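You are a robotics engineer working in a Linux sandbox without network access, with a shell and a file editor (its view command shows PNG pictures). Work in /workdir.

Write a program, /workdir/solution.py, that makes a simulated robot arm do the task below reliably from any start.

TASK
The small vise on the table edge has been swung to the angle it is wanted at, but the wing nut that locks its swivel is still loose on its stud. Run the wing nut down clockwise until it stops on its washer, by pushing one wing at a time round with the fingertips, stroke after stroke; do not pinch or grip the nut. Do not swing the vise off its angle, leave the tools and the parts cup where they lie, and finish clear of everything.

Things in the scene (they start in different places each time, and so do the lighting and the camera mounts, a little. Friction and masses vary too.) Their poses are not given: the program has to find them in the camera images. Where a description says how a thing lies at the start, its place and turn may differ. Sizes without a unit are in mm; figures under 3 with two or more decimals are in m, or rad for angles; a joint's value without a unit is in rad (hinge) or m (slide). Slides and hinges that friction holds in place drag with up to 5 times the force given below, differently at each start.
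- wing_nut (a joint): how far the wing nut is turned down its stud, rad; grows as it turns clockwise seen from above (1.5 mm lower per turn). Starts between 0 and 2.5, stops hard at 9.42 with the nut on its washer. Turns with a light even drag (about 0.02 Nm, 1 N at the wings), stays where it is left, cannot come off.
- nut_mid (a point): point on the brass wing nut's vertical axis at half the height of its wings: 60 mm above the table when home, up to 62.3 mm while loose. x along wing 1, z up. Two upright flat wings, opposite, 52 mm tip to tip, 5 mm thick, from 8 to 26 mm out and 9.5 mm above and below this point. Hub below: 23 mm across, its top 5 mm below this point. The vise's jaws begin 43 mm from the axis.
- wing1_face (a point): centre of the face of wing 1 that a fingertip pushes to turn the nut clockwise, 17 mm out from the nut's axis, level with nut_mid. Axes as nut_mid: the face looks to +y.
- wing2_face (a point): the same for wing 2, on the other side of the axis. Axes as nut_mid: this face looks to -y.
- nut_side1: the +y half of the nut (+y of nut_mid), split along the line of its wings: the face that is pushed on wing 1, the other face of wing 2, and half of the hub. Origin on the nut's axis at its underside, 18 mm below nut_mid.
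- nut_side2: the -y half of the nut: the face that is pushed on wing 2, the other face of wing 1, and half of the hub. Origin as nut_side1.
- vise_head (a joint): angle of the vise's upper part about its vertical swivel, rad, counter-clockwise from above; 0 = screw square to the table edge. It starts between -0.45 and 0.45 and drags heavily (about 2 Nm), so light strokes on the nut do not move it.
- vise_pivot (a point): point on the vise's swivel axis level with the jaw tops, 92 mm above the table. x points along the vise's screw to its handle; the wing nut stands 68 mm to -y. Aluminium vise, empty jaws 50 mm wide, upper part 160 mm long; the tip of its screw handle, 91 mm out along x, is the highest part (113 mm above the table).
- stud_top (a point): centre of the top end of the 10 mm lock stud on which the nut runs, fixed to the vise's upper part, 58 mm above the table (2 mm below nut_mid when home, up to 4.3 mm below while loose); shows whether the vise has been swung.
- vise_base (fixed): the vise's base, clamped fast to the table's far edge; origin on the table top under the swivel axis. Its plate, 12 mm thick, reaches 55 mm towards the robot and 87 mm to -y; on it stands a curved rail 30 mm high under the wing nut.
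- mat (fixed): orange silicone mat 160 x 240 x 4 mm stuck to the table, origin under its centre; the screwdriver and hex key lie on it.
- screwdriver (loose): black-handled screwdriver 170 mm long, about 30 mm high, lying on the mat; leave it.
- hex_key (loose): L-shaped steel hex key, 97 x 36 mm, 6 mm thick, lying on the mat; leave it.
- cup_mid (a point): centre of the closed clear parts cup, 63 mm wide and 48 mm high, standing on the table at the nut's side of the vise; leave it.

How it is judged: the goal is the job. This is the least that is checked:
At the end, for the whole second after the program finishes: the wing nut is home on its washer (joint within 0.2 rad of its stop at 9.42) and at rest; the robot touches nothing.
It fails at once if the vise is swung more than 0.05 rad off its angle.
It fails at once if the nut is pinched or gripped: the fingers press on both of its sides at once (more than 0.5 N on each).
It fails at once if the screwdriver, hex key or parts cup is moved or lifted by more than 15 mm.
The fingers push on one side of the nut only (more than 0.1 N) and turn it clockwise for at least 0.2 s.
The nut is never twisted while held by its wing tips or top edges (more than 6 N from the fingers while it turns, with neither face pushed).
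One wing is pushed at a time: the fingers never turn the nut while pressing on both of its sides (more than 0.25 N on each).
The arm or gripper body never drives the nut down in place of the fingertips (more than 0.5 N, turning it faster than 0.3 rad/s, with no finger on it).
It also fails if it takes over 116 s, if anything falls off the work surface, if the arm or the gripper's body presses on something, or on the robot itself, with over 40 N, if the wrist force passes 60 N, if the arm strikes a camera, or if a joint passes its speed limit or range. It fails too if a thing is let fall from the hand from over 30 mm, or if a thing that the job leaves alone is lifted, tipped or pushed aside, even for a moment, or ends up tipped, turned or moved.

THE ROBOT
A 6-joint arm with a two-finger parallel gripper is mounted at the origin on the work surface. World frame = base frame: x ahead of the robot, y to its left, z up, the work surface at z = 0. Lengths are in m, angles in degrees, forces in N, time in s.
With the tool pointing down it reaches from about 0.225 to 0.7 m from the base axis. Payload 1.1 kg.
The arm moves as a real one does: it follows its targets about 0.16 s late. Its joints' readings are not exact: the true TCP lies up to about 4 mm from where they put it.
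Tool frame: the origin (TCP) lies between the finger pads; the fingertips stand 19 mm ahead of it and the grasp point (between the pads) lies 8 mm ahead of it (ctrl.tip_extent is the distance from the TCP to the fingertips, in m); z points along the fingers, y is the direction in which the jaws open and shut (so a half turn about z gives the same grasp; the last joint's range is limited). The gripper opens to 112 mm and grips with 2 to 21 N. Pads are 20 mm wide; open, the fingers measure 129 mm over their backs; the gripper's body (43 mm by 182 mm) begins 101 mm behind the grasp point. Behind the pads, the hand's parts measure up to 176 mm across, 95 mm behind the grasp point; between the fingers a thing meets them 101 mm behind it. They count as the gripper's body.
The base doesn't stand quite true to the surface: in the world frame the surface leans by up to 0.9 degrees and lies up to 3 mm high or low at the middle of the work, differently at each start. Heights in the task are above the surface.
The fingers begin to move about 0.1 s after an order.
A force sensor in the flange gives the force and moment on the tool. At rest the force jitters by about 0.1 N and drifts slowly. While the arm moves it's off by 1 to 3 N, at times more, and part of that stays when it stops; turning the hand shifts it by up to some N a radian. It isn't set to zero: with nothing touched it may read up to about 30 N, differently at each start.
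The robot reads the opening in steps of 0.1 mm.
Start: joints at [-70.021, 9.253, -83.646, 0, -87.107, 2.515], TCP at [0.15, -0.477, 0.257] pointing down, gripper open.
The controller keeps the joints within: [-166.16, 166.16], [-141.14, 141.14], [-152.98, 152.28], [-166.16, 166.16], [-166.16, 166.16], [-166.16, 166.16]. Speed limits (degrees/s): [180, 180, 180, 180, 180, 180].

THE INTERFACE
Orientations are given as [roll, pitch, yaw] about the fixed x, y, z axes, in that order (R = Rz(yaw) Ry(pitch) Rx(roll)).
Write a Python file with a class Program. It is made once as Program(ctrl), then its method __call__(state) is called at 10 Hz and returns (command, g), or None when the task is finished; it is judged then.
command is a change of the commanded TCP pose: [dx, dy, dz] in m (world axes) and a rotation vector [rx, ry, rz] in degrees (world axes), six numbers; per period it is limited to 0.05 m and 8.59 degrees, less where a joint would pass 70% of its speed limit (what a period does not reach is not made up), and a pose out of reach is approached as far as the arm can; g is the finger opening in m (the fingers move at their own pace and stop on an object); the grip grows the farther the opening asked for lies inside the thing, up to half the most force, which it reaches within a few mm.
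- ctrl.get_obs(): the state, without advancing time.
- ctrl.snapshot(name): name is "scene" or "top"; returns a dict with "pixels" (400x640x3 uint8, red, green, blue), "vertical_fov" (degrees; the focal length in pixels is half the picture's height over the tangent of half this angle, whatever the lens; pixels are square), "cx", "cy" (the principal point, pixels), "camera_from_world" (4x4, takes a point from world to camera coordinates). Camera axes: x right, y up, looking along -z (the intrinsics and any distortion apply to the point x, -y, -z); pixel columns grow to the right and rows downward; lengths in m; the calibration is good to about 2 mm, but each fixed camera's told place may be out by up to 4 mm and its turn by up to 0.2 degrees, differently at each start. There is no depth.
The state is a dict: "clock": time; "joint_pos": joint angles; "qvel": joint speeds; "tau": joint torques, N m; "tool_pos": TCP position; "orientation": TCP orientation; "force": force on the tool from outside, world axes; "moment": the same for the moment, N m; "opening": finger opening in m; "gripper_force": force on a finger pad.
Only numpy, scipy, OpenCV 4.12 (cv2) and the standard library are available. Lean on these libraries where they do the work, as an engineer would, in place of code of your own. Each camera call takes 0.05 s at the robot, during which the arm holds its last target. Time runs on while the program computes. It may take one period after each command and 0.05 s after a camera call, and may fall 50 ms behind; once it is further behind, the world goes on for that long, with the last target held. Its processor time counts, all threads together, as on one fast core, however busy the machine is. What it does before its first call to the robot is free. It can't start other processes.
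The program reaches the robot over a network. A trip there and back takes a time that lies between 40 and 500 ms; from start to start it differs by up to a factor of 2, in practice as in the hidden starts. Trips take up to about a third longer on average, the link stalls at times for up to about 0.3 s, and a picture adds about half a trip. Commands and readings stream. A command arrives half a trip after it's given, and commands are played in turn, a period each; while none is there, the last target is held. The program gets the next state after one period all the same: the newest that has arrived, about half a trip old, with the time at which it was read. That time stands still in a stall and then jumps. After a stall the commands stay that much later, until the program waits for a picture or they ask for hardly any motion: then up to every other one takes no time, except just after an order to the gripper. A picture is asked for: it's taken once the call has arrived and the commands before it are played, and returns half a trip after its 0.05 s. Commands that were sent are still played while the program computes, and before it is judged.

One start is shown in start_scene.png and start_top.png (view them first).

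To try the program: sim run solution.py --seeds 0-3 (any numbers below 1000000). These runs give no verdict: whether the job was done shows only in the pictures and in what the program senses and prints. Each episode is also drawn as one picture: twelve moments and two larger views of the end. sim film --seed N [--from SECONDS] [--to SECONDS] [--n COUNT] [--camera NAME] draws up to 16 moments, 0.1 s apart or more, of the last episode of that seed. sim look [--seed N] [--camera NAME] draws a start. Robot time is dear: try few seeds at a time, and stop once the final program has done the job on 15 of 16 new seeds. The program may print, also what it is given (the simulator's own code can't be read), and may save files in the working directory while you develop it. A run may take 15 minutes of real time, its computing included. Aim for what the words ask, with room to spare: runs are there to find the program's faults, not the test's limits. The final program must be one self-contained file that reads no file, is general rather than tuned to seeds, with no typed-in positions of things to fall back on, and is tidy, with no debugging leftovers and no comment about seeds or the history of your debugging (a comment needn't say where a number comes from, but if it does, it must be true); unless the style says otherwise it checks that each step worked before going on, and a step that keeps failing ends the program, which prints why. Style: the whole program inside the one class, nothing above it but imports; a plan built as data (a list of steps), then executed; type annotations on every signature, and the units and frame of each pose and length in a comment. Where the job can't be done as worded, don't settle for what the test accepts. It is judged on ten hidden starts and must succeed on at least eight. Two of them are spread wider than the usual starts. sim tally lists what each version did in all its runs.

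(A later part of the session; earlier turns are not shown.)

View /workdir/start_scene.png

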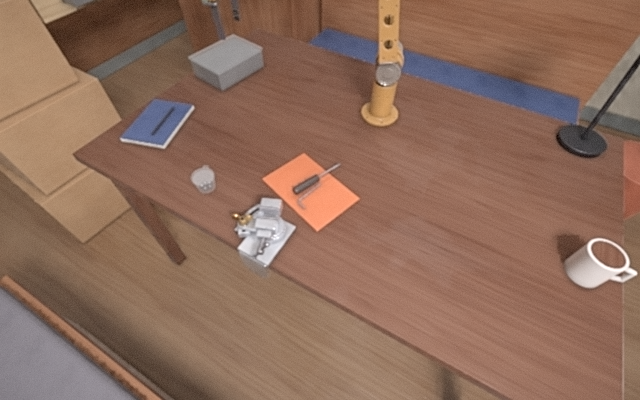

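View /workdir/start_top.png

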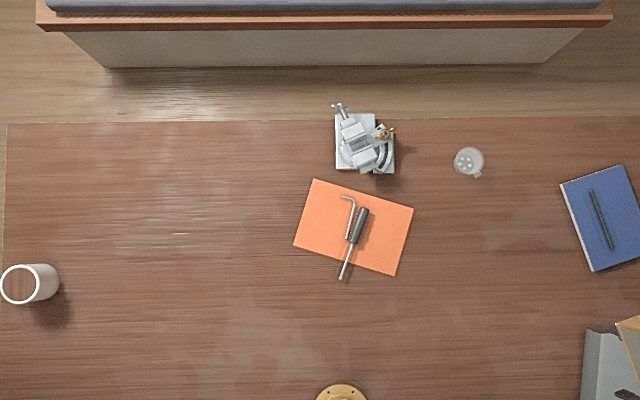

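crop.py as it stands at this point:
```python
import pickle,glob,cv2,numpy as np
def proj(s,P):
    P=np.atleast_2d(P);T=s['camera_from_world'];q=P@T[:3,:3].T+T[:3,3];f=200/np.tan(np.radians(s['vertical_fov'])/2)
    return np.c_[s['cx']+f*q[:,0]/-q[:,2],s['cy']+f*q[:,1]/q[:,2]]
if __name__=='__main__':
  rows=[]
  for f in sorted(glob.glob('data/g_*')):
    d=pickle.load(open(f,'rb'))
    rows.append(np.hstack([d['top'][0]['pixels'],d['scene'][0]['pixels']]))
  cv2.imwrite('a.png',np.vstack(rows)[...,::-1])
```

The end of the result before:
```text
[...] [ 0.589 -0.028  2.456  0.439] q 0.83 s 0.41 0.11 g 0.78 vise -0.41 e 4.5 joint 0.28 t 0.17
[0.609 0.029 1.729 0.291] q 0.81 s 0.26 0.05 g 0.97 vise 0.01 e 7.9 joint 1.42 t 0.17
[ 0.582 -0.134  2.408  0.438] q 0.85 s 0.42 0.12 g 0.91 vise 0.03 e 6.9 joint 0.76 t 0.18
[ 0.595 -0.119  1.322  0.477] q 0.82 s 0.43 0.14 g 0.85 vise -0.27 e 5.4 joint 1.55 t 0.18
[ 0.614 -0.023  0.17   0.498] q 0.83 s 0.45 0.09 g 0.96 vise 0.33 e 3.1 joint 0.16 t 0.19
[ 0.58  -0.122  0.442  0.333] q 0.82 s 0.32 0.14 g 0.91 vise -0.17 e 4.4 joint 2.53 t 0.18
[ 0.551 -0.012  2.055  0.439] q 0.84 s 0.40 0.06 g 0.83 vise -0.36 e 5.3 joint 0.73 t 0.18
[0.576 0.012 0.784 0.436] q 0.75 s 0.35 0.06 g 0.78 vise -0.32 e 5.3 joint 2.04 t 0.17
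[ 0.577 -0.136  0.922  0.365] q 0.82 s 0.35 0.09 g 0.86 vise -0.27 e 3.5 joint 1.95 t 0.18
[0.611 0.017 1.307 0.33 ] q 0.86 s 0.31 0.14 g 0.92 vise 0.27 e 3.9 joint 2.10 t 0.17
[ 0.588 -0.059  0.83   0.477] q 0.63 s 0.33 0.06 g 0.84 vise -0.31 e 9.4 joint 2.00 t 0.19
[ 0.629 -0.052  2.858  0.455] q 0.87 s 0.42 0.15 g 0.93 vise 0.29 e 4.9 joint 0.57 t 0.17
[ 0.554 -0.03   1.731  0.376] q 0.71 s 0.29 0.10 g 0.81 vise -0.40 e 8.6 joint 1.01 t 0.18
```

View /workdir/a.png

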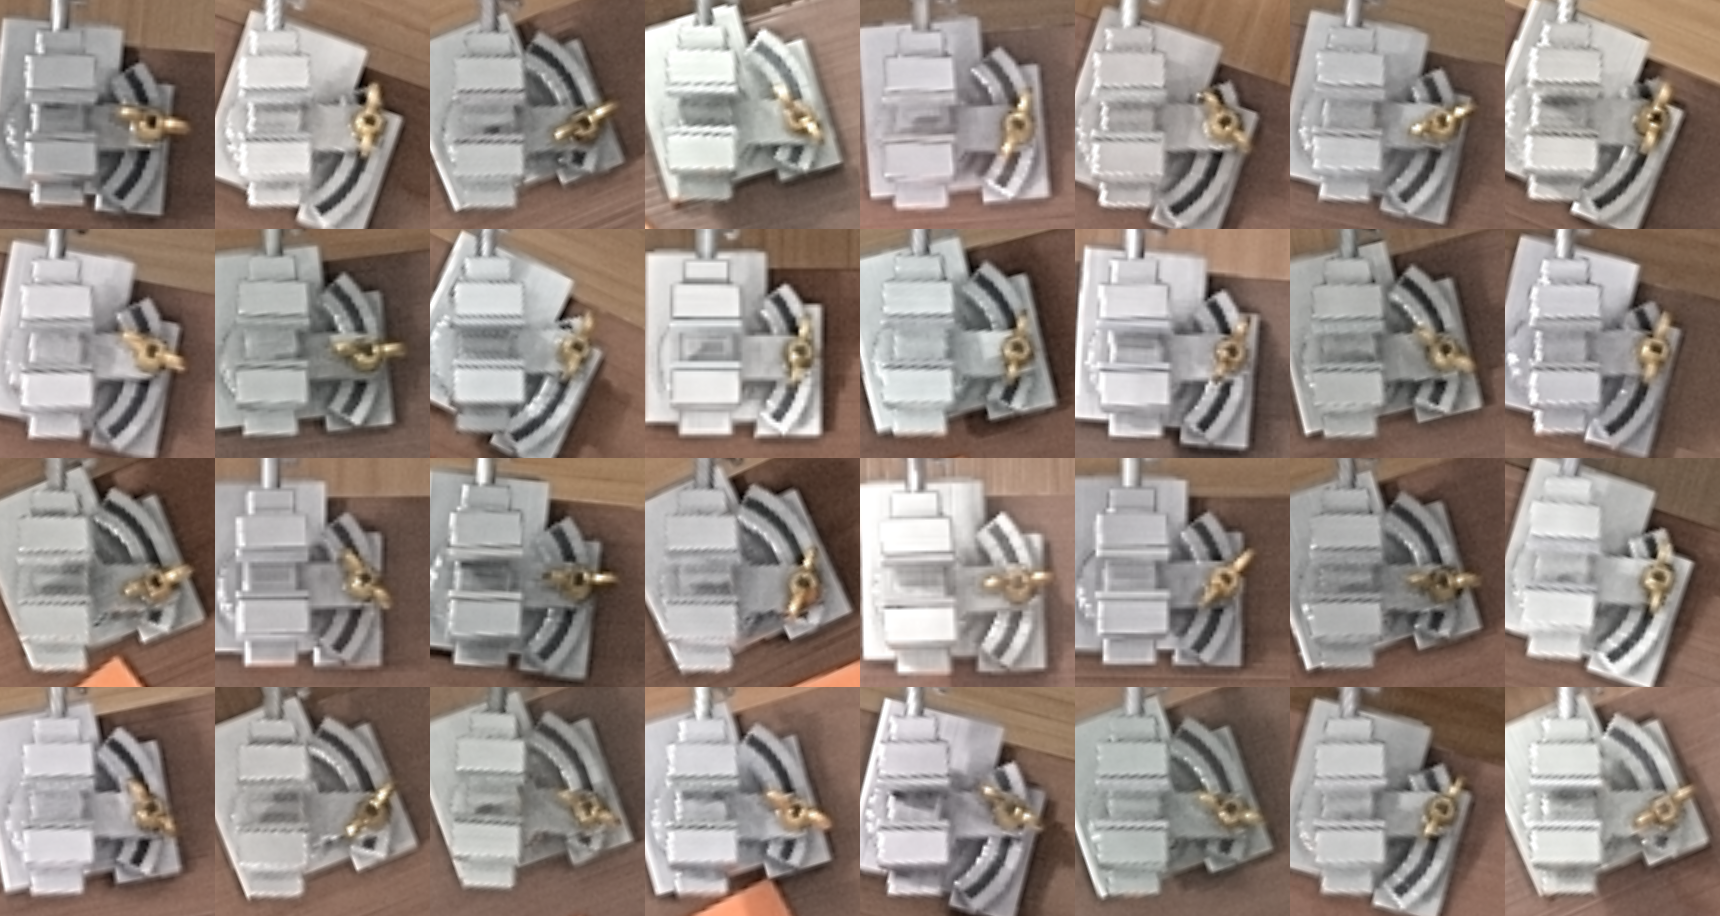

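```bash
cd /workdir; { sed -n '1,/^if __name__/p' vis.py | head -n -1; cat <<'E'
from scipy.spatial.transform import Rotation as Ro
class Program:
    def __init__(s,c):
        s.c=c;s.log=[];s.snaps=[];s.g=s.run();s.tag=''
    def __call__(s,st):
        s.st=st;r=next(s.g,None)
        s.log.append((s.tag,st,s.p.copy(),s.yaw))
        if r is None: pickle.dump((s.log,s.snaps),open('/workdir/data/ex.pkl','wb'))
        return r
    def go(s,p,yaw,v,w=1.0):
        p=np.array(p);p0=s.p.copy();y0=s.yaw
        n=int(np.ceil(15*max(np.linalg.norm(p-p0)/v,abs(yaw-y0)/w)))+1
        for i in range(1,n+1):
            t=i/n;t=t*t*(3-2*t);yield s.to(p0+(p-p0)*t,y0+(yaw-y0)*t)
    def to(s,p,yaw):
        d=[*(p-s.p),0,0,np.degrees(yaw-s.yaw)];s.p=p.copy();s.yaw=yaw;return d,0.0
    def wait(s,n):
        for i in range(n):yield s.to(s.p,s.yaw)
    def snap(s):
        s.snaps.append((s.st,s.c.snapshot('top'),s.c.snapshot('scene')))
    def probe(s,d,L,v):
        f0=s.st['force'].copy()
        for i in range(int(L/v*10)):
            if (f0-s.st['force'])@d>4:break
            yield s.to(s.p+d*v/10,s.yaw)
        s.tag+='w';yield from s.wait(10)
    def run(s):
        s.p=s.st['tool_pos'].copy();s.yaw=np.radians(s.st['orientation'][2])
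        x,q,_,_,_,a,_=find(s.c.snapshot('top'));print(x,a)
        R=Ro.from_euler('z',a).as_matrix();c=np.array([*x[:2],0])
        W=lambda *p:c+R@np.array(p)
        s.tag='go';yield from s.go([.42,-.3,.25],-.6,.25)
        yield from s.go(W(-.03,-.05,.16),a+np.pi/2,.25);yield from s.wait(6);s.snap()
        s.tag='rot';yield from s.go(W(-.03,-.05,.16),a-np.pi/2,.25);yield from s.wait(6)
        yield from s.go(W(-.03,-.05,.16),a,.25);yield from s.wait(6);s.snap()
        yield from s.go(W(-.03,.068,.15),a,.1);yield from s.go(W(-.03,.068,.13),a,.05);s.tag='pre';yield from s.wait(10)
        s.tag='z';yield from s.probe(np.array([0,0,-1.]),.035,.006);s.snap()
        z=s.st['tool_pos'][2]
        s.tag='up';yield from s.go(W(-.03,.068,.13),a,.05);yield from s.go(W(-.03,.015,.13),a,.05);yield from s.go(W(-.03,.015,z-.009),a,.05)
        s.tag='pre';yield from s.wait(10)
        s.tag='y';yield from s.probe(R[:,1],.035,.006);s.snap()
        s.tag='up';yield from s.go(W(-.03,.015,z-.009),a,.05);yield from s.go(W(-.03,.015,.16),a,.1)
        yield from s.go(W(-.0,-.12,.16),0,.1);s.snap()
E
} > ex.py; sim run ex.py --seeds 2; cat > pl.py <<'E'
import pickle,numpy as np,cv2
from crop import proj
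np.set_printoptions(precision=1,suppress=True,linewidth=200,floatmode='fixed')
log,sn=pickle.load(open('data/ex.pkl','rb'))
f0=log[0][1]['force']
for i,(t,st,p,y) in enumerate(log):
    if t[0] in 'zy' or i%4==0:print(t,'%.2f'%st['clock'],p*1e3,(st['tool_pos']-p)*1e3,'%.0f'%np.degrees(y),st['orientation'],st['force']-f0,st['moment']*100,st['opening'])
T=[]
for st,*ss in sn:
    r=[]
    for s in ss:
        u,v=proj(s,st['tool_pos'])[0].astype(int);r.append(cv2.resize(cv2.getRectSubPix(s['pixels'],(130,150),(int(u),int(v)-10)),None,fx=3,fy=3,interpolation=cv2.INTER_CUBIC))
    T.append(np.vstack(r))
cv2.imwrite('a.png',np.hstack(T)[...,::-1])
E
python3 pl.py
```

View /workdir/a.png

```text
seed 2: ran (46.63 s, 0.16 s of it while the program computed)
  peaks (forces smoothed over 0.04 s; joint_speed as a share of its limit): {'wrist_N': 12.15, 'joint_speed': 0.31}
  printed:
    [ 0.59425953 -0.08753849  1.40932377  0.46487577] 0.09000000000000075
seed 2 drawn, picture: /workdir/pics/film_5_2.png
1 run
go 0.00 [ 153.2 -473.3  254.4] [-1.8 -1.1  0.0] -72 [-179.8    0.4  -72.4] [0.0 0.0 0.0] [  5.7 -17.3   4.2] 0.111622
go 0.88 [ 189.8 -449.5  253.8] [-38.5 -24.9   0.7] -67 [-179.9    0.4  -72.4] [ 0.1 -0.3 -0.1] [  5.0 -16.1   4.1] 0.11135400000000001
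go 1.23 [ 257.1 -405.8  252.7] [-90.8 -60.6   4.8] -57 [-180.0   -0.0  -70.3] [-0.9 -0.4  0.3] [  5.0 -17.9   2.8] 0.069412
go 1.65 [ 332.8 -356.7  251.5] [-112.6  -74.2    5.1] -47 [-180.0    0.1  -62.6] [-0.4 -0.2  0.0] [  8.4 -15.3   3.3] 0.013534000000000001
go 2.09 [ 394.5 -316.6  250.4] [-92.5 -59.1   4.7] -38 [-180.0    0.2  -50.9] [-0.1  0.0 -0.3] [ 11.2 -15.1   2.4] 0.000536
go 2.49 [ 420.0 -300.0  250.0] [-49.4 -29.9   3.7] -34 [-180.0    0.2  -41.0] [-0.3  0.7 -0.2] [ 15.6 -14.0   1.3] 0.000536
go 2.90 [ 425.4 -294.2  246.7] [-10.7 -11.1   6.3] -30 [-180.0   -0.2  -35.1] [-0.3  1.3 -0.5] [ 16.5 -13.6   1.4] 0.000536
go 3.27 [ 439.8 -278.7  238.0] [-19.6 -22.0  14.0] -17 [180.0   0.0 -32.9] [-0.2  0.3  0.2] [ 14.5 -10.6   2.5] 0.000536
go 3.68 [ 460.5 -256.5  225.5] [-28.5 -32.6  21.9] 1 [180.0  -0.1 -23.3] [-0.5 -0.1  0.5] [16.6 -8.3  2.3] 0.000536
go 4.08 [ 484.9 -230.3  210.8] [-34.5 -39.1  25.6] 22 [180.0  -0.1  -7.4] [-0.3  0.7  0.1] [17.5 -3.1  0.5] 0.000536
go 4.48 [ 510.3 -203.0  195.4] [-36.8 -41.5  26.8] 44 [180.0  -0.0  12.7] [-1.5  2.0  0.4] [18.6  1.3 -2.4] 0.000536
go 4.73 [ 534.0 -177.5  181.1] [-46.0 -49.7  30.1] 65 [-179.9    0.1   26.4] [-0.4  1.7  1.0] [16.6  5.4 -2.0] 0.000536
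go 5.29 [ 553.4 -156.7  169.4] [-31.6 -34.8  20.7] 82 [-180.0    0.0   55.6] [-2.3  2.6 -0.4] [13.1 12.8 -4.7] 0.000536
go 5.68 [ 565.8 -143.4  161.9] [-22.8 -25.4  15.3] 92 [-180.0    0.0   74.2] [-2.2  1.3 -0.1] [ 7.3 14.5 -3.7] 0.000536
go 6.05 [ 568.9 -140.0  160.0] [-10.4 -12.6   8.0] 95 [179.9   0.0  87.2] [-3.7  1.8  0.6] [ 4.6 16.0 -3.0] 0.000536
go 6.47 [ 568.9 -140.0  160.0] [-1.9 -3.2  3.1] 95 [180.0   0.0  94.6] [-3.4  1.4 -0.1] [ 2.6 16.4 -2.8] 0.000536
rot 7.89 [ 568.9 -140.0  160.0] [-1.3 -2.5  3.0] 93 [180.0   0.0  95.0] [-3.3  1.2 -0.2] [ 1.2 14.6 -1.8] 0.000536
rot 8.29 [ 568.9 -140.0  160.0] [-1.3 -2.5  3.0] 85 [-180.0    0.0   94.1] [-3.3  1.6 -0.1] [ 0.4 15.2 -3.0] 0.000536
rot 8.69 [ 568.9 -140.0  160.0] [-1.3 -2.5  3.0] 72 [180.0   0.0  88.9] [-3.0  1.1 -0.1] [ 2.5 16.1 -3.1] 0.000536
rot 9.04 [ 568.9 -140.0  160.0] [-1.3 -2.5  3.0] 55 [180.0   0.0  79.5] [-2.8  1.5  0.1] [ 6.0 14.6 -2.1] 0.000536
rot 9.44 [ 568.9 -140.0  160.0] [-1.4 -2.5  3.0] 35 [-180.0    0.0   64.5] [-1.9  1.6  0.3] [10.6 12.3 -3.9] 0.000536
rot 9.90 [ 568.9 -140.0  160.0] [-1.4 -2.5  3.0] 13 [180.0   0.0  43.1] [-1.7  1.5 -0.4] [14.9 10.8 -3.5] 0.000536
rot 10.25 [ 568.9 -140.0  160.0] [-1.4 -2.5  3.0] -9 [180.0   0.0  27.4] [-1.4  1.0 -0.1] [16.9  5.4 -1.8] 0.000536
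rot 10.69 [ 568.9 -140.0  160.0] [-1.4 -2.5  3.0] -30 [180.0   0.0   3.2] [0.1 2.1 0.2] [17.0 -0.9 -1.5] 0.000536
rot 11.07 [ 568.9 -140.0  160.0] [-1.4 -2.5  3.0] -49 [180.0   0.0 -17.9] [0.1 1.2 0.7] [16.6 -5.4 -0.5] 0.000536
rot 11.48 [ 568.9 -140.0  160.0] [-1.4 -2.5  3.0] -65 [180.0   0.0 -38.9] [0.0 0.3 0.0] [ 15.0 -12.0   2.8] 0.000536
rot 11.89 [ 568.9 -140.0  160.0] [-1.4 -2.5  3.0] -77 [180.0  -0.0 -57.4] [-0.1 -0.3  0.1] [  9.5 -14.9   2.7] 0.000536
rot 12.30 [ 568.9 -140.0  160.0] [-1.4 -2.5  3.0] -84 [180.0  -0.0 -72.1] [ 0.1 -0.4  0.3] [  5.8 -16.2   5.8] 0.000536
rot 12.69 [ 568.9 -140.0  160.0] [-1.4 -2.5  3.0] -85 [180.0  -0.0 -81.5] [-0.4 -1.2  0.5] [  4.4 -16.6   5.6] 0.000536
rot 13.09 [ 568.9 -140.0  160.0] [-1.4 -2.5  3.0] -85 [180.0  -0.0 -84.9] [-0.4 -0.7 -0.0] [  2.4 -16.1   5.1] 0.000536
rot 13.47 [ 568.9 -140.0  160.0] [-1.3 -2.5  3.1] -79 [-180.0   -0.0  -85.0] [-0.7 -0.8  0.1] [  3.2 -17.5   5.2] 0.000536
rot 13.89 [ 568.9 -140.0  160.0] [-1.3 -2.4  2.9] -63 [180.0   0.0 -82.4] [-0.3 -0.7  0.1] [  2.4 -17.0   5.5] 0.000536
rot 14.28 [ 568.9 -140.0  160.0] [-1.3 -2.5  2.9] -43 [180.0   0.0 -70.8] [-0.4 -0.2 -0.2] [  6.3 -17.6   3.3] 0.000536
rot 14.70 [ 568.9 -140.0  160.0] [-1.3 -2.4  2.9] -21 [180.0   0.0 -51.2] [ 0.2 -0.1  0.1] [ 12.8 -14.0   4.0] 0.000536
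rot 15.03 [ 568.9 -140.0  160.0] [-1.3 -2.4  2.9] -4 [180.0   0.0 -33.3] [-0.5  0.4  0.2] [14.5 -9.5  1.7] 0.000536
rot 15.50 [ 568.9 -140.0  160.0] [-1.3 -2.4  2.9] 5 [-180.0    0.0  -10.3] [-0.7  1.8  0.2] [17.9 -4.9 -0.7] 0.000536
rot 15.87 [ 568.9 -140.0  160.0] [-1.3 -2.5  2.9] 5 [-180.0    0.0    1.7] [-0.7  2.2  0.4] [17.6 -1.4 -2.2] 0.000536
rot 16.28 [ 568.8 -139.1  159.9] [-1.2 -3.4  3.0] 5 [-180.0    0.0    5.1] [-0.4  1.6  0.1] [18.9 -0.6 -0.7] 0.000536
rot 17.68 [ 567.1 -119.9  158.3] [  0.5 -22.6   4.6] 5 [-180.0    0.0    5.0] [-0.5  1.5  0.1] [18.4  0.4 -1.3] 0.000536
rot 18.05 [564.0 -85.9 155.4] [  3.2 -46.3   6.3] 5 [-180.0    0.0    5.0] [-0.2  1.1  0.4] [18.0 -1.4 -1.4] 0.000536
rot 18.45 [560.8 -50.3 152.4] [  3.3 -51.4   7.2] 5 [-180.0   -0.0    5.0] [-0.3  1.7  0.2] [20.1 -0.8 -0.9] 0.000536
rot 18.81 [558.6 -26.1 150.3] [  2.4 -43.2   6.5] 5 [-180.0    0.0    5.0] [-0.2  1.7  0.3] [19.0 -0.3 -0.4] 0.000536
rot 19.26 [558.3 -22.5 146.0] [ -0.3 -14.0   8.0] 5 [-180.0    0.0    5.0] [-0.7  1.5  0.3] [19.7  0.5 -0.1] 0.000536
rot 19.66 [558.3 -22.5 131.1] [-1.2 -3.4 21.9] 5 [-180.0    0.0    5.0] [-0.5  1.6  0.1] [18.9 -0.1 -1.2] 0.000536
pre 20.03 [558.3 -22.5 130.0] [-1.2 -2.6 16.4] 5 [180.0  -0.2   5.0] [-0.8  1.7  0.6] [17.5 -1.1 -2.4] 0.000536
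pre 20.48 [558.3 -22.5 130.0] [-1.4 -2.6  3.3] 5 [180.0   0.0   5.0] [-0.3  1.6  0.2] [17.7  0.8 -1.6] 0.000536
z 20.83 [558.3 -22.5 129.4] [-1.3 -2.5  3.6] 5 [180.0   0.0   5.0] [-0.4  1.6 -0.0] [17.8  0.1 -1.5] 0.000536
z 20.95 [558.3 -22.5 128.8] [-1.3 -2.5  4.2] 5 [180.0   0.0   5.0] [-0.4  1.6  0.1] [19.5 -0.1 -1.0] 0.000536
z 21.08 [558.3 -22.5 128.2] [-1.3 -2.5  4.8] 5 [180.0   0.0   5.0] [-0.3  1.9  0.1] [18.2  1.2 -0.5] 0.000536
z 21.14 [558.3 -22.5 127.6] [-1.3 -2.5  5.4] 5 [180.0   0.0   5.0] [-0.4  1.9 -0.1] [19.6  0.5 -1.2] 0.000536
z 21.26 [558.3 -22.5 127.0] [-1.3 -2.5  6.0] 5 [180.0   0.0   5.0] [-0.4  1.7  0.2] [18.7 -0.6 -0.8] 0.000536
z 21.38 [558.3 -22.5 126.4] [-1.3 -2.5  6.3] 5 [180.0   0.0   5.0] [-0.3  2.0  0.0] [18.5 -0.5 -1.4] 0.000536
z 21.46 [558.3 -22.5 125.8] [-1.3 -2.5  6.5] 5 [180.0   0.0   5.0] [-0.4  1.7  0.2] [17.4 -0.5 -0.9] 0.000536
z 21.57 [558.3 -22.5 125.2] [-1.3 -2.5  6.4] 5 [180.0   0.0   5.0] [-0.6  1.6  0.1] [18.9  0.5 -1.5] 0.000536
z 21.66 [558.3 -22.5 124.6] [-1.3 -2.5  6.5] 5 [180.0   0.0   5.0] [-0.4  1.6  0.5] [18.1 -1.4 -1.1] 0.000536
z 21.76 [558.3 -22.5 124.0] [-1.3 -2.5  6.5] 5 [180.0   0.0   5.0] [-0.3  1.8  0.4] [17.9 -1.2 -1.6] 0.000536
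z 21.88 [558.3 -22.5 123.4] [-1.3 -2.5  6.4] 5 [180.0   0.0   5.0] [-0.1  1.2  0.5] [17.3  0.4 -1.0] 0.000536
z 21.97 [558.3 -22.5 122.8] [-1.3 -2.5  6.5] 5 [180.0   0.0   5.0] [-0.5  1.2  0.5] [18.3 -0.8 -1.5] 0.000536
z 22.04 [558.3 -22.5 122.2] [-1.3 -2.5  6.7] 5 [180.0   0.0   5.0] [-0.4  1.2  0.0] [17.9 -1.1 -0.1] 0.000536
z 22.18 [558.3 -22.5 121.6] [-1.3 -2.5  6.5] 5 [180.0   0.0   5.0] [-0.2  1.6  0.6] [18.0  0.9 -0.9] 0.000536
z 22.26 [558.3 -22.5 121.0] [-1.3 -2.5  6.6] 5 [180.0   0.0   5.0] [-0.4  1.5  0.5] [17.0  0.9  0.0] 0.000536
z 22.37 [558.3 -22.5 120.4] [-1.3 -2.5  6.5] 5 [180.0   0.0   5.0] [-0.2  1.6  0.5] [16.2 -1.1 -0.2] 0.000536
z 22.47 [558.3 -22.5 119.8] [-1.3 -2.5  6.5] 5 [180.0   0.0   5.0] [-0.4  1.3  0.1] [18.5 -0.2 -0.5] 0.000536
z 22.54 [558.3 -22.5 119.2] [-1.3 -2.5  6.7] 5 [180.0   0.0   5.0] [-0.6  1.0  0.3] [18.3 -1.5 -2.2] 0.000536
z 22.65 [558.3 -22.5 118.6] [-1.3 -2.5  6.6] 5 [180.0   0.0   5.0] [-0.7  1.3  0.2] [17.7 -1.2 -0.5] 0.000536
z 22.73 [558.3 -22.5 118.0] [-1.3 -2.5  6.7] 5 [180.0   0.0   5.0] [-0.7  1.5  0.6] [18.8 -0.2 -1.0] 0.000536
z 22.85 [558.3 -22.5 117.4] [-1.3 -2.5  6.6] 5 [180.0   0.0   5.0] [-0.6  1.5  0.3] [18.0  0.1 -1.4] 0.000536
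z 22.96 [558.3 -22.5 116.8] [-1.3 -2.5  6.6] 5 [180.0   0.0   5.0] [-0.9  1.8  0.3] [17.6 -0.8  0.1] 0.000536
z 23.08 [558.3 -22.5 116.2] [-1.3 -2.5  6.4] 5 [180.0   0.0   5.0] [-0.5  1.8  0.5] [18.5  1.2  0.6] 0.000536
z 23.17 [558.3 -22.5 115.6] [-1.3 -2.5  6.5] 5 [180.0   0.0   5.0] [-0.6  1.5  0.7] [17.3  0.8 -1.5] 0.000536
z 23.26 [558.3 -22.5 115.0] [-1.3 -2.5  6.6] 5 [180.0   0.0   5.0] [-0.8  1.8  0.6] [17.8 -0.0 -1.3] 0.000536
z 23.37 [558.3 -22.5 114.4] [-1.3 -2.4  6.5] 5 [180.0   0.0   5.0] [-0.8  2.1  1.0] [17.4 -0.3 -1.1] 0.000536
z 23.45 [558.3 -22.5 113.8] [-1.3 -2.5  6.6] 5 [180.0   0.0   5.0] [-0.8  1.6  0.7] [17.9  0.1 -1.3] 0.000536
z 23.56 [558.3 -22.5 113.2] [-1.3 -2.5  6.6] 5 [180.0   0.0   5.0] [-0.6  1.5  0.8] [17.2 -0.3 -1.6] 0.000536
z 23.68 [558.3 -22.5 112.6] [-1.3 -2.5  6.4] 5 [180.0   0.0   5.0] [-0.6  1.8  0.7] [17.0 -1.2 -1.2] 0.000536
z 23.74 [558.3 -22.5 112.0] [-1.3 -2.5  6.7] 5 [180.0   0.0   5.0] [-0.7  1.8  0.7] [18.1 -1.4 -1.7] 0.000536
z 23.88 [558.3 -22.5 111.4] [-1.3 -2.5  6.5] 5 [180.0   0.0   5.0] [-0.7  1.4  1.0] [16.1 -0.9 -1.2] 0.000536
z 23.97 [558.3 -22.5 110.8] [-1.3 -2.5  6.5] 5 [180.0   0.0   5.0] [-0.7  1.7  0.6] [17.0 -0.4 -0.8] 0.000536
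z 24.06 [558.3 -22.5 110.2] [-1.3 -2.5  6.6] 5 [180.0   0.0   5.0] [-0.6  1.8  0.9] [16.4  1.1  0.4] 0.000536
z 24.13 [558.3 -22.5 109.6] [-1.3 -2.5  6.7] 5 [180.0   0.0   5.0] [-0.4  1.9  1.0] [17.3  0.3 -2.1] 0.000536
z 24.24 [558.3 -22.5 109.0] [-1.3 -2.5  6.7] 5 [180.0   0.0   5.0] [-0.2  2.0  0.8] [16.7 -1.5  0.6] 0.000536
z 24.37 [558.3 -22.5 108.4] [-1.3 -2.5  6.5] 5 [180.0   0.0   5.0] [-0.3  1.6  0.6] [17.1 -0.7 -0.7] 0.000536
z 24.48 [558.3 -22.5 107.8] [-1.3 -2.5  6.4] 5 [180.0   0.0   5.0] [-0.5  1.7  0.7] [17.8  0.6 -0.7] 0.000536
z 24.58 [558.3 -22.5 107.2] [-1.3 -2.5  6.4] 5 [180.0   0.0   5.0] [-0.3  1.4  0.7] [17.2 -0.5  0.2] 0.000536
z 24.67 [558.3 -22.5 106.6] [-1.3 -2.5  6.5] 5 [180.0   0.0   5.0] [-0.4  1.2  0.7] [17.1 -0.9 -0.8] 0.000536
z 24.76 [558.3 -22.5 106.0] [-1.3 -2.5  6.6] 5 [180.0   0.0   5.0] [-0.6  1.6  0.5] [18.5 -0.5 -1.9] 0.000536
z 24.85 [558.3 -22.5 105.4] [-1.3 -2.5  6.6] 5 [180.0   0.0   5.0] [-0.7  1.4  0.6] [17.6 -0.8 -1.7] 0.000536
z 24.96 [558.3 -22.5 104.8] [-1.3 -2.5  6.6] 5 [180.0   0.0   5.0] [-0.2  1.5  0.5] [17.6  0.9 -0.3] 0.000536
z 25.06 [558.3 -22.5 104.2] [-1.3 -2.5  6.6] 5 [180.0   0.0   5.0] [-0.5  1.5  0.3] [17.4 -0.0  0.8] 0.000536
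z 25.06 [558.3 -22.5 103.6] [-1.3 -2.5  7.2] 5 [180.0   0.0   5.0] [-0.5  1.5  0.3] [17.4 -0.0  0.8] 0.000536
z 25.24 [558.3 -22.5 103.0] [-1.3 -2.5  6.7] 5 [180.0   0.0   5.0] [-0.2  1.7  0.2] [18.3 -0.4 -1.1] 0.000536
z 25.35 [558.3 -22.5 102.4] [-1.3 -2.5  6.6] 5 [180.0   0.0   5.0] [-0.7  1.6 -0.2] [18.4  0.5 -0.3] 0.000536
z 25.47 [558.3 -22.5 101.8] [-1.3 -2.5  7.0] 5 [180.0   0.0   5.0] [-1.1  1.8  1.2] [19.5 -0.3 -1.7] 0.000536
z 25.57 [558.3 -22.5 101.2] [-1.3 -2.5  7.6] 5 [180.0   0.0   5.0] [-0.8  1.9  2.4] [21.6  0.1 -2.1] 0.000536
z 25.68 [558.3 -22.5 100.6] [-1.3 -2.5  8.2] 5 [180.0   0.0   5.0] [-0.7  1.8  3.5] [24.1  1.5 -1.1] 0.000536
zw 25.77 [558.3 -22.5 100.6] [-1.3 -2.5  8.1] 5 [180.0  -0.0   5.1] [-1.8  2.0  5.7] [27.2 24.1 -1.7] 0.000536
zw 25.88 [558.3 -22.5 100.6] [-1.3 -2.5  8.1] 5 [180.0  -0.0   5.2] [-2.6  1.9  7.5] [28.7 39.8 -0.2] 0.000536
zw 25.95 [558.3 -22.5 100.6] [-1.3 -2.5  8.1] 5 [180.0  -0.0   5.2] [-2.9  2.3  8.1] [31.9 50.6 -2.0] 0.000536
zw 26.07 [558.3 -22.5 100.6] [-1.3 -2.5  8.1] 5 [180.0  -0.0   5.2] [-3.6  2.0  9.7] [33.9 64.8 -0.5] 0.000536
zw 26.18 [558.3 -22.5 100.6] [-1.3 -2.5  8.1] 5 [180.0  -0.1   5.2] [-4.2  2.1 10.8] [34.6 76.1 -0.3] 0.000536
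zw 26.28 [558.3 -22.5 100.6] [-1.3 -2.5  8.1] 5 [180.0  -0.1   5.2] [-4.6  2.4 11.4] [38.0 84.9  0.4] 0.000536
zw 26.36 [558.3 -22.5 100.6] [-1.3 -2.5  8.1] 5 [180.0  -0.1   5.2] [-4.5  2.3 11.7] [36.0 86.7  1.2] 0.000536
zw 26.37 [558.3 -22.5 100.6] [-1.3 -2.5  8.1] 5 [180.0  -0.1   5.2] [-4.7  2.2 11.4] [37.5 86.1 -1.0] 0.000536
zw 26.57 [558.3 -22.5 100.6] [-1.3 -2.5  8.1] 5 [180.0  -0.1   5.2] [-4.5  2.2 11.6] [36.9 87.5 -1.3] 0.000536
zw 26.66 [558.3 -22.5 100.6] [-1.3 -2.5  8.1] 5 [180.0  -0.1   5.2] [-4.7  2.1 11.6] [36.2 87.3 -1.3] 0.000536
up 27.87 [558.3 -22.5 103.7] [-1.3 -2.5  5.0] 5 [180.0  -0.1   5.2] [-4.7  2.2 11.7] [36.8 88.1 -0.8] 0.000536
up 28.28 [558.3 -22.5 119.7] [ -1.3  -2.5 -11.0] 5 [180.0  -0.1   5.2] [-4.6  2.0 11.3] [36.9 79.9 -0.6] 0.000536
up 28.67 [558.3 -22.5 130.0] [ -4.8  -2.4 -19.6] 5 [-179.9    0.7    5.0] [ 0.1  1.4 -0.4] [18.5 -0.1  1.2] 0.000536
up 29.07 [558.9 -29.9 130.0] [-1.9  4.9  0.0] 5 [180.0  -0.0   5.0] [-0.3  1.4 -0.4] [19.4  0.2 -0.5] 0.000536
up 29.46 [560.4 -46.6 130.0] [-3.3 19.4  3.2] 5 [-180.0   -0.0    5.0] [-0.7  1.8  0.1] [17.9 -0.6 -2.6] 0.000536
up 29.86 [562.0 -64.3 130.0] [-3.6 24.1  4.4] 5 [180.0  -0.1   5.0] [-1.0  1.8 -0.4] [18.9  0.8 -2.3] 0.000536
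up 30.28 [563.0 -74.8 130.0] [-3.0 15.4  3.0] 5 [-180.0    0.0    5.0] [-0.5  2.2 -0.1] [17.5  0.9 -1.9] 0.000536
up 30.63 [563.0 -75.3 124.5] [-1.8  2.8  8.5] 5 [-180.0    0.0    5.0] [-1.1  1.9 -0.0] [15.8  0.6 -0.7] 0.000536
up 31.07 [563.0 -75.3 108.8] [-1.3 -2.4 23.8] 5 [-180.0    0.0    5.0] [-0.4  1.8  0.0] [18.7 -0.3 -1.3] 0.000536
up 31.48 [563.0 -75.3  99.7] [-0.3 -2.5 24.4] 5 [180.0  -0.1   5.0] [-0.4  1.8 -0.1] [17.9 -0.4 -0.7] 0.000536
pre 31.88 [563.0 -75.3  99.7] [-1.3 -2.5  8.3] 5 [-180.0    0.0    5.0] [-0.5  2.0  0.0] [18.8 -1.3 -1.5] 0.000536
pre 32.25 [563.0 -75.3  99.7] [-1.3 -2.5  3.1] 5 [-180.0    0.0    5.0] [-0.7  1.7  0.1] [17.7 -0.7 -2.1] 0.000536
y 32.58 [563.0 -74.7  99.7] [-1.3 -3.1  3.1] 5 [-180.0   -0.0    5.0] [-0.7  1.8  0.2] [17.4 -0.2 -0.7] 0.000536
y 32.68 [562.9 -74.1  99.7] [-1.2 -3.7  3.0] 5 [-180.0    0.0    5.0] [-0.7  1.7  0.2] [18.6  1.5 -1.7] 0.000536
y 32.76 [562.9 -73.5  99.7] [-1.2 -4.3  3.0] 5 [-180.0    0.0    5.0] [-0.8  1.8  0.2] [16.5  0.9 -2.8] 0.000536
y 32.85 [562.8 -72.9  99.7] [-1.1 -4.9  3.0] 5 [-180.0    0.0    5.0] [-0.7  1.9  0.1] [18.1 -0.6 -1.5] 0.000536
y 32.96 [562.8 -72.3  99.7] [-1.1 -5.5  3.0] 5 [-180.0    0.0    5.0] [-0.8  1.7  0.1] [17.5 -1.0 -1.1] 0.000536
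y 33.08 [562.7 -71.7  99.7] [-1.1 -6.1  2.9] 5 [-180.0    0.0    5.0] [-0.7  1.7  0.4] [18.0 -0.4  0.2] 0.000536
y 33.16 [562.7 -71.1  99.7] [-1.1 -6.7  2.8] 5 [-180.0    0.0    5.0] [-0.8  1.6  0.2] [17.6 -2.1 -2.6] 0.000536
y 33.23 [562.6 -70.5  99.7] [-1.2 -7.1  2.7] 5 [-180.0    0.0    5.0] [-0.9  1.5 -0.1] [19.1 -0.3 -1.8] 0.000536
y 33.39 [562.5 -69.9  99.7] [-1.2 -6.6  2.4] 5 [-180.0    0.1    5.0] [-0.6  1.7  0.1] [17.9  0.2 -2.4] 0.000536
y 33.48 [562.5 -69.3  99.7] [-1.2 -6.5  2.2] 5 [-180.0    0.1    5.0] [-0.7  1.6  0.1] [18.8 -1.0 -2.7] 0.000536
y 33.58 [562.4 -68.7  99.7] [-1.2 -6.3  2.1] 5 [-180.0    0.1    5.0] [-1.0  1.9  0.1] [17.6 -1.1 -1.1] 0.000536
y 33.69 [562.4 -68.1  99.7] [-1.2 -6.0  1.8] 5 [-180.0    0.1    5.0] [-0.9  1.4  0.3] [17.9 -0.6 -1.8] 0.000536
y 33.79 [562.3 -67.5  99.7] [-1.2 -5.9  1.7] 5 [-180.0    0.1    5.0] [-0.6  1.6  0.4] [17.9 -0.4 -0.6] 0.000536
y 33.88 [562.3 -66.9  99.7] [-1.2 -5.9  1.9] 5 [-180.0    0.1    5.0] [-0.9  1.3  0.1] [19.2 -0.4 -1.3] 0.000536
y 33.97 [562.2 -66.3  99.7] [-1.1 -6.0  2.3] 5 [-180.0    0.1    5.0] [-0.4  1.0 -0.2] [18.6  1.1  0.1] 0.000536
y 34.07 [562.2 -65.7  99.7] [-1.0 -6.0  2.6] 5 [-180.0    0.0    5.0] [-0.2  1.4  0.2] [18.9  1.3 -0.6] 0.000536
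y 34.17 [562.1 -65.1  99.7] [-1.0 -6.0  2.8] 5 [-180.0    0.0    5.0] [-0.2  1.2 -0.4] [19.2  1.0 -1.4] 0.000536
y 34.27 [562.1 -64.5  99.7] [-1.0 -6.0  2.9] 5 [-180.0    0.0    5.0] [-0.3  1.3 -0.4] [21.0  1.1 -0.4] 0.000536
y 34.38 [562.0 -63.9  99.7] [-1.0 -6.0  3.0] 5 [-180.0    0.0    5.0] [-0.5  1.4  0.1] [18.8  0.1 -1.0] 0.000536
y 34.43 [562.0 -63.3  99.7] [-1.0 -6.3  3.0] 5 [-180.0    0.0    5.0] [ 0.0  1.5 -0.1] [18.9 -0.5  0.3] 0.000536
y 34.58 [561.9 -62.7  99.7] [-1.0 -6.0  3.0] 5 [-180.0    0.0    5.0] [-0.5  1.6 -0.3] [20.4 -0.6  0.1] 0.000536
y 34.68 [561.8 -62.1  99.7] [-1.0 -6.0  3.0] 5 [-180.0    0.0    5.0] [-0.7  1.4 -0.4] [18.9 -0.6 -1.0] 0.000536
y 34.75 [561.8 -61.6  99.7] [-1.0 -6.2  3.0] 5 [-180.0    0.0    5.0] [-0.5  1.5 -0.3] [19.2  0.1 -0.8] 0.000536
y 34.88 [561.7 -61.0  99.7] [-1.0 -6.0  3.0] 5 [-180.0    0.0    5.0] [-0.8  1.2 -0.2] [19.5 -1.3 -0.6] 0.000536
y 34.95 [561.7 -60.4  99.7] [-1.0 -6.2  3.0] 5 [-180.0    0.0    5.0] [-0.6  1.3 -0.3] [19.1 -0.2 -2.5] 0.000536
y 35.03 [561.6 -59.8  99.7] [-1.0 -6.3  3.0] 5 [-180.0    0.0    5.0] [-0.9  1.3 -0.4] [19.0  0.1 -1.5] 0.000536
y 35.17 [561.6 -59.2  99.7] [-1.0 -6.1  3.0] 5 [-180.0    0.0    5.0] [-0.8  1.4 -0.3] [18.5 -0.7 -0.5] 0.000536
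y 35.26 [561.5 -58.6  99.7] [-1.0 -6.1  3.0] 5 [-180.0    0.0    5.0] [-0.1  1.3 -0.1] [19.3 -0.6  0.7] 0.000536
y 35.38 [561.5 -58.0  99.7] [-1.0 -6.0  3.0] 5 [-180.0    0.0    5.0] [-0.4  1.4 -0.2] [17.9 -0.1 -0.7] 0.000536
y 35.45 [561.4 -57.4  99.7] [-1.0 -6.2  3.0] 5 [-180.0    0.0    5.0] [-0.6  1.2 -0.2] [18.8  0.0 -1.4] 0.000536
y 35.57 [561.4 -56.8  99.7] [-1.0 -6.1  3.0] 5 [180.0   0.0   5.0] [-0.6  1.3 -0.5] [19.6 -0.5  0.1] 0.000536
y 35.67 [561.3 -56.2  99.7] [-1.0 -6.1  3.0] 5 [180.0   0.0   5.0] [-0.0  1.3 -0.2] [18.9  0.8 -0.6] 0.000536
y 35.78 [561.3 -55.6  99.7] [-1.0 -6.0  3.0] 5 [180.0   0.0   5.0] [0.0 1.6 0.1] [17.4  2.6  0.7] 0.000536
y 35.88 [561.2 -55.0  99.7] [-1.0 -6.0  3.0] 5 [180.0   0.0   5.0] [ 0.1  1.3 -0.1] [18.5  0.4 -0.6] 0.000536
y 35.98 [561.1 -54.4  99.7] [-1.0 -6.1  3.0] 5 [180.0   0.0   5.0] [-0.1  1.6 -0.3] [19.2 -0.7  0.2] 0.000536
y 36.08 [561.1 -53.8  99.7] [-1.0 -6.0  3.0] 5 [180.0   0.0   5.0] [-0.4  1.6 -0.3] [19.7  0.0 -0.7] 0.000536
y 36.18 [561.0 -53.2  99.7] [-1.0 -6.0  3.0] 5 [180.0   0.0   5.0] [-0.7  1.8 -0.2] [18.5 -1.5 -1.8] 0.000536
y 36.28 [561.0 -52.6  99.7] [-1.0 -6.0  3.0] 5 [180.0   0.0   5.0] [-0.7  1.9 -0.2] [18.4  0.7 -1.2] 0.000536
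y 36.38 [560.9 -52.0  99.7] [-1.0 -6.1  3.0] 5 [180.0   0.0   5.0] [-1.0  1.7 -0.0] [19.3 -0.3 -1.6] 0.000536
y 36.47 [560.9 -51.4  99.7] [-1.0 -6.1  3.0] 5 [180.0   0.0   5.0] [-1.0  1.5  0.1] [19.1  0.4 -1.5] 0.000536
y 36.58 [560.8 -50.8  99.7] [-1.0 -6.0  3.0] 5 [180.0   0.0   5.0] [-0.7  1.3 -0.0] [18.6 -0.4 -1.7] 0.000536
y 36.68 [560.8 -50.2  99.7] [-1.0 -6.0  3.0] 5 [180.0   0.0   5.0] [-0.8  1.2 -0.1] [18.3  0.2 -1.1] 0.000536
y 36.76 [560.7 -49.6  99.7] [-1.0 -6.2  3.0] 5 [180.0   0.0   5.0] [-0.6  1.5 -0.0] [19.5  1.1 -1.8] 0.000536
y 36.87 [560.7 -49.0  99.7] [-1.0 -6.1  3.0] 5 [180.0   0.0   5.0] [-0.2  1.4 -0.3] [18.5  1.4  0.4] 0.000536
y 36.97 [560.6 -48.4  99.7] [-1.0 -6.3  3.0] 5 [180.0   0.0   5.1] [-0.6  1.2  0.1] [8.8 0.4 0.9] 0.000536
y 37.07 [560.6 -47.8  99.7] [-0.9 -6.9  3.0] 5 [180.0  -0.0   5.1] [-0.3  1.3 -0.0] [12.8  1.6  0.7] 0.000536
y 37.17 [560.5 -47.2  99.7] [-0.9 -7.5  3.0] 5 [180.0  -0.0   5.0] [-0.2  1.1 -0.2] [10.9 -5.4  0.2] 0.000536
y 37.25 [560.4 -46.6  99.7] [-0.9 -8.1  3.0] 5 [180.0  -0.0   4.9] [ 0.0  1.3 -0.2] [11.9 -5.4 -0.1] 0.000536
y 37.36 [560.4 -46.0  99.7] [-0.9 -8.7  3.1] 5 [179.9  -0.0   4.9] [ 0.4  0.7 -0.1] [-11.1 -10.5   0.1] 0.000536
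y 37.47 [560.3 -45.4  99.7] [-0.9 -9.2  3.1] 5 [179.7  -0.0   5.0] [ 0.4  0.5 -0.9] [-13.0 -18.7  -1.1] 0.000536
y 37.55 [560.3 -44.8  99.7] [-0.8 -9.7  3.1] 5 [179.7  -0.0   5.0] [ 0.7 -1.4 -0.8] [-49.0 -23.8   2.7] 0.000536
yw 37.59 [560.3 -44.8  99.7] [-0.8 -9.7  3.1] 5 [179.7  -0.0   5.0] [ 0.9 -2.3 -0.9] [-62.7 -26.8   1.1] 0.000536
yw 37.59 [560.3 -44.8  99.7] [-0.8 -9.7  3.1] 5 [179.7  -0.0   5.0] [ 0.9 -2.3 -0.9] [-62.7 -26.8   1.1] 0.000536
yw 37.85 [560.3 -44.8  99.7] [-0.8 -9.6  3.1] 5 [179.6  -0.0   4.9] [ 1.5 -4.9 -1.2] [-119.2  -35.6    2.7] 0.000536
yw 37.96 [560.3 -44.8  99.7] [-0.8 -9.6  3.1] 5 [179.6  -0.0   4.8] [ 1.4 -5.3 -1.1] [-124.2  -37.5    2.4] 0.000536
yw 38.08 [560.3 -44.8  99.7] [-0.8 -9.6  3.1] 5 [179.6  -0.1   4.8] [ 1.7 -5.6 -1.4] [-132.2  -40.2    3.9] 0.000536
yw 38.17 [560.3 -44.8  99.7] [-0.9 -9.6  3.1] 5 [179.6  -0.1   4.8] [ 1.8 -6.4 -1.7] [-144.0  -41.3    3.3] 0.000536
yw 38.27 [560.3 -44.8  99.7] [-0.9 -9.6  3.1] 5 [179.6  -0.1   4.7] [ 1.7 -6.5 -1.6] [-149.7  -41.9    4.4] 0.000536
yw 38.38 [560.3 -44.8  99.7] [-0.9 -9.6  3.1] 5 [179.6  -0.1   4.7] [ 1.7 -6.4 -1.4] [-149.3  -44.4    2.9] 0.000536
yw 38.48 [560.3 -44.8  99.7] [-0.9 -9.6  3.1] 5 [179.6  -0.1   4.7] [ 1.6 -6.5 -1.7] [-148.5  -43.2    4.2] 0.000536
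yw 38.56 [560.3 -44.8  99.7] [-0.9 -9.6  3.1] 5 [179.6  -0.1   4.7] [ 1.7 -6.2 -1.6] [-148.8  -44.2    5.0] 0.000536
up 38.67 [560.3 -45.5  99.7] [-0.9 -8.9  3.1] 5 [179.6  -0.1   4.7] [ 1.6 -6.6 -1.6] [-148.7  -43.9    3.6] 0.000536
up 40.10 [561.5 -58.0  99.7] [-2.1  3.6  3.1] 5 [179.6  -0.1   4.7] [ 1.6 -6.4 -1.5] [-148.9  -44.6    3.8] 0.000536
up 40.49 [562.8 -72.6  99.7] [-3.4 18.0  3.1] 5 [179.9  -0.1   5.0] [ 2.1 -0.6 -1.5] [-24.8 -52.1  -0.8] 0.000536
up 40.88 [563.0 -75.3 104.9] [-1.6  9.2 -2.1] 5 [-179.9   -0.1    5.3] [-0.4  2.3 -0.0] [17.1  0.2 -1.6] 0.000536
up 41.29 [563.0 -75.3 133.9] [ -1.4  -2.4 -30.7] 5 [-180.0    0.0    5.0] [-0.5  2.0 -0.1] [18.1  0.6 -0.4] 0.000536
up 41.70 [563.0 -75.3 158.6] [ -1.4  -2.6 -35.4] 5 [-180.0    0.1    5.0] [-0.3  1.9 -0.4] [21.1 -0.9 -1.0] 0.000536
up 42.10 [565.2 -82.0 160.0] [-3.3  4.1 -5.9] 5 [180.0  -0.0   5.0] [-1.1  2.1 -0.1] [16.6 -0.0 -2.1] 0.000536
up 42.51 [ 573.1 -106.8  160.0] [-11.0  27.5   3.7] 4 [180.0  -0.0   5.0] [-0.3  2.0  0.1] [19.8  0.6 -0.4] 0.000536
up 42.89 [ 584.0 -141.2  160.0] [-16.9  44.9   3.7] 3 [-180.0    0.0    4.3] [-0.3  1.8  0.2] [18.4  0.9 -0.2] 0.000536
up 43.28 [ 595.0 -175.5  160.0] [-17.8  48.9   3.0] 1 [-180.0    0.0    3.1] [-0.8  1.8  0.2] [19.3 -1.5 -2.8] 0.000536
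up 43.70 [ 602.9 -200.4  160.0] [-13.9  37.0   3.0] 0 [180.0   0.0   1.7] [-0.9  2.0  0.5] [18.3 -1.4 -2.7] 0.000536
up 44.10 [ 605.0 -207.1  160.0] [-6.4 13.6  3.0] 0 [180.0  -0.0   0.5] [-0.2  1.8 -0.0] [17.0 -1.5 -0.8] 0.000536
```

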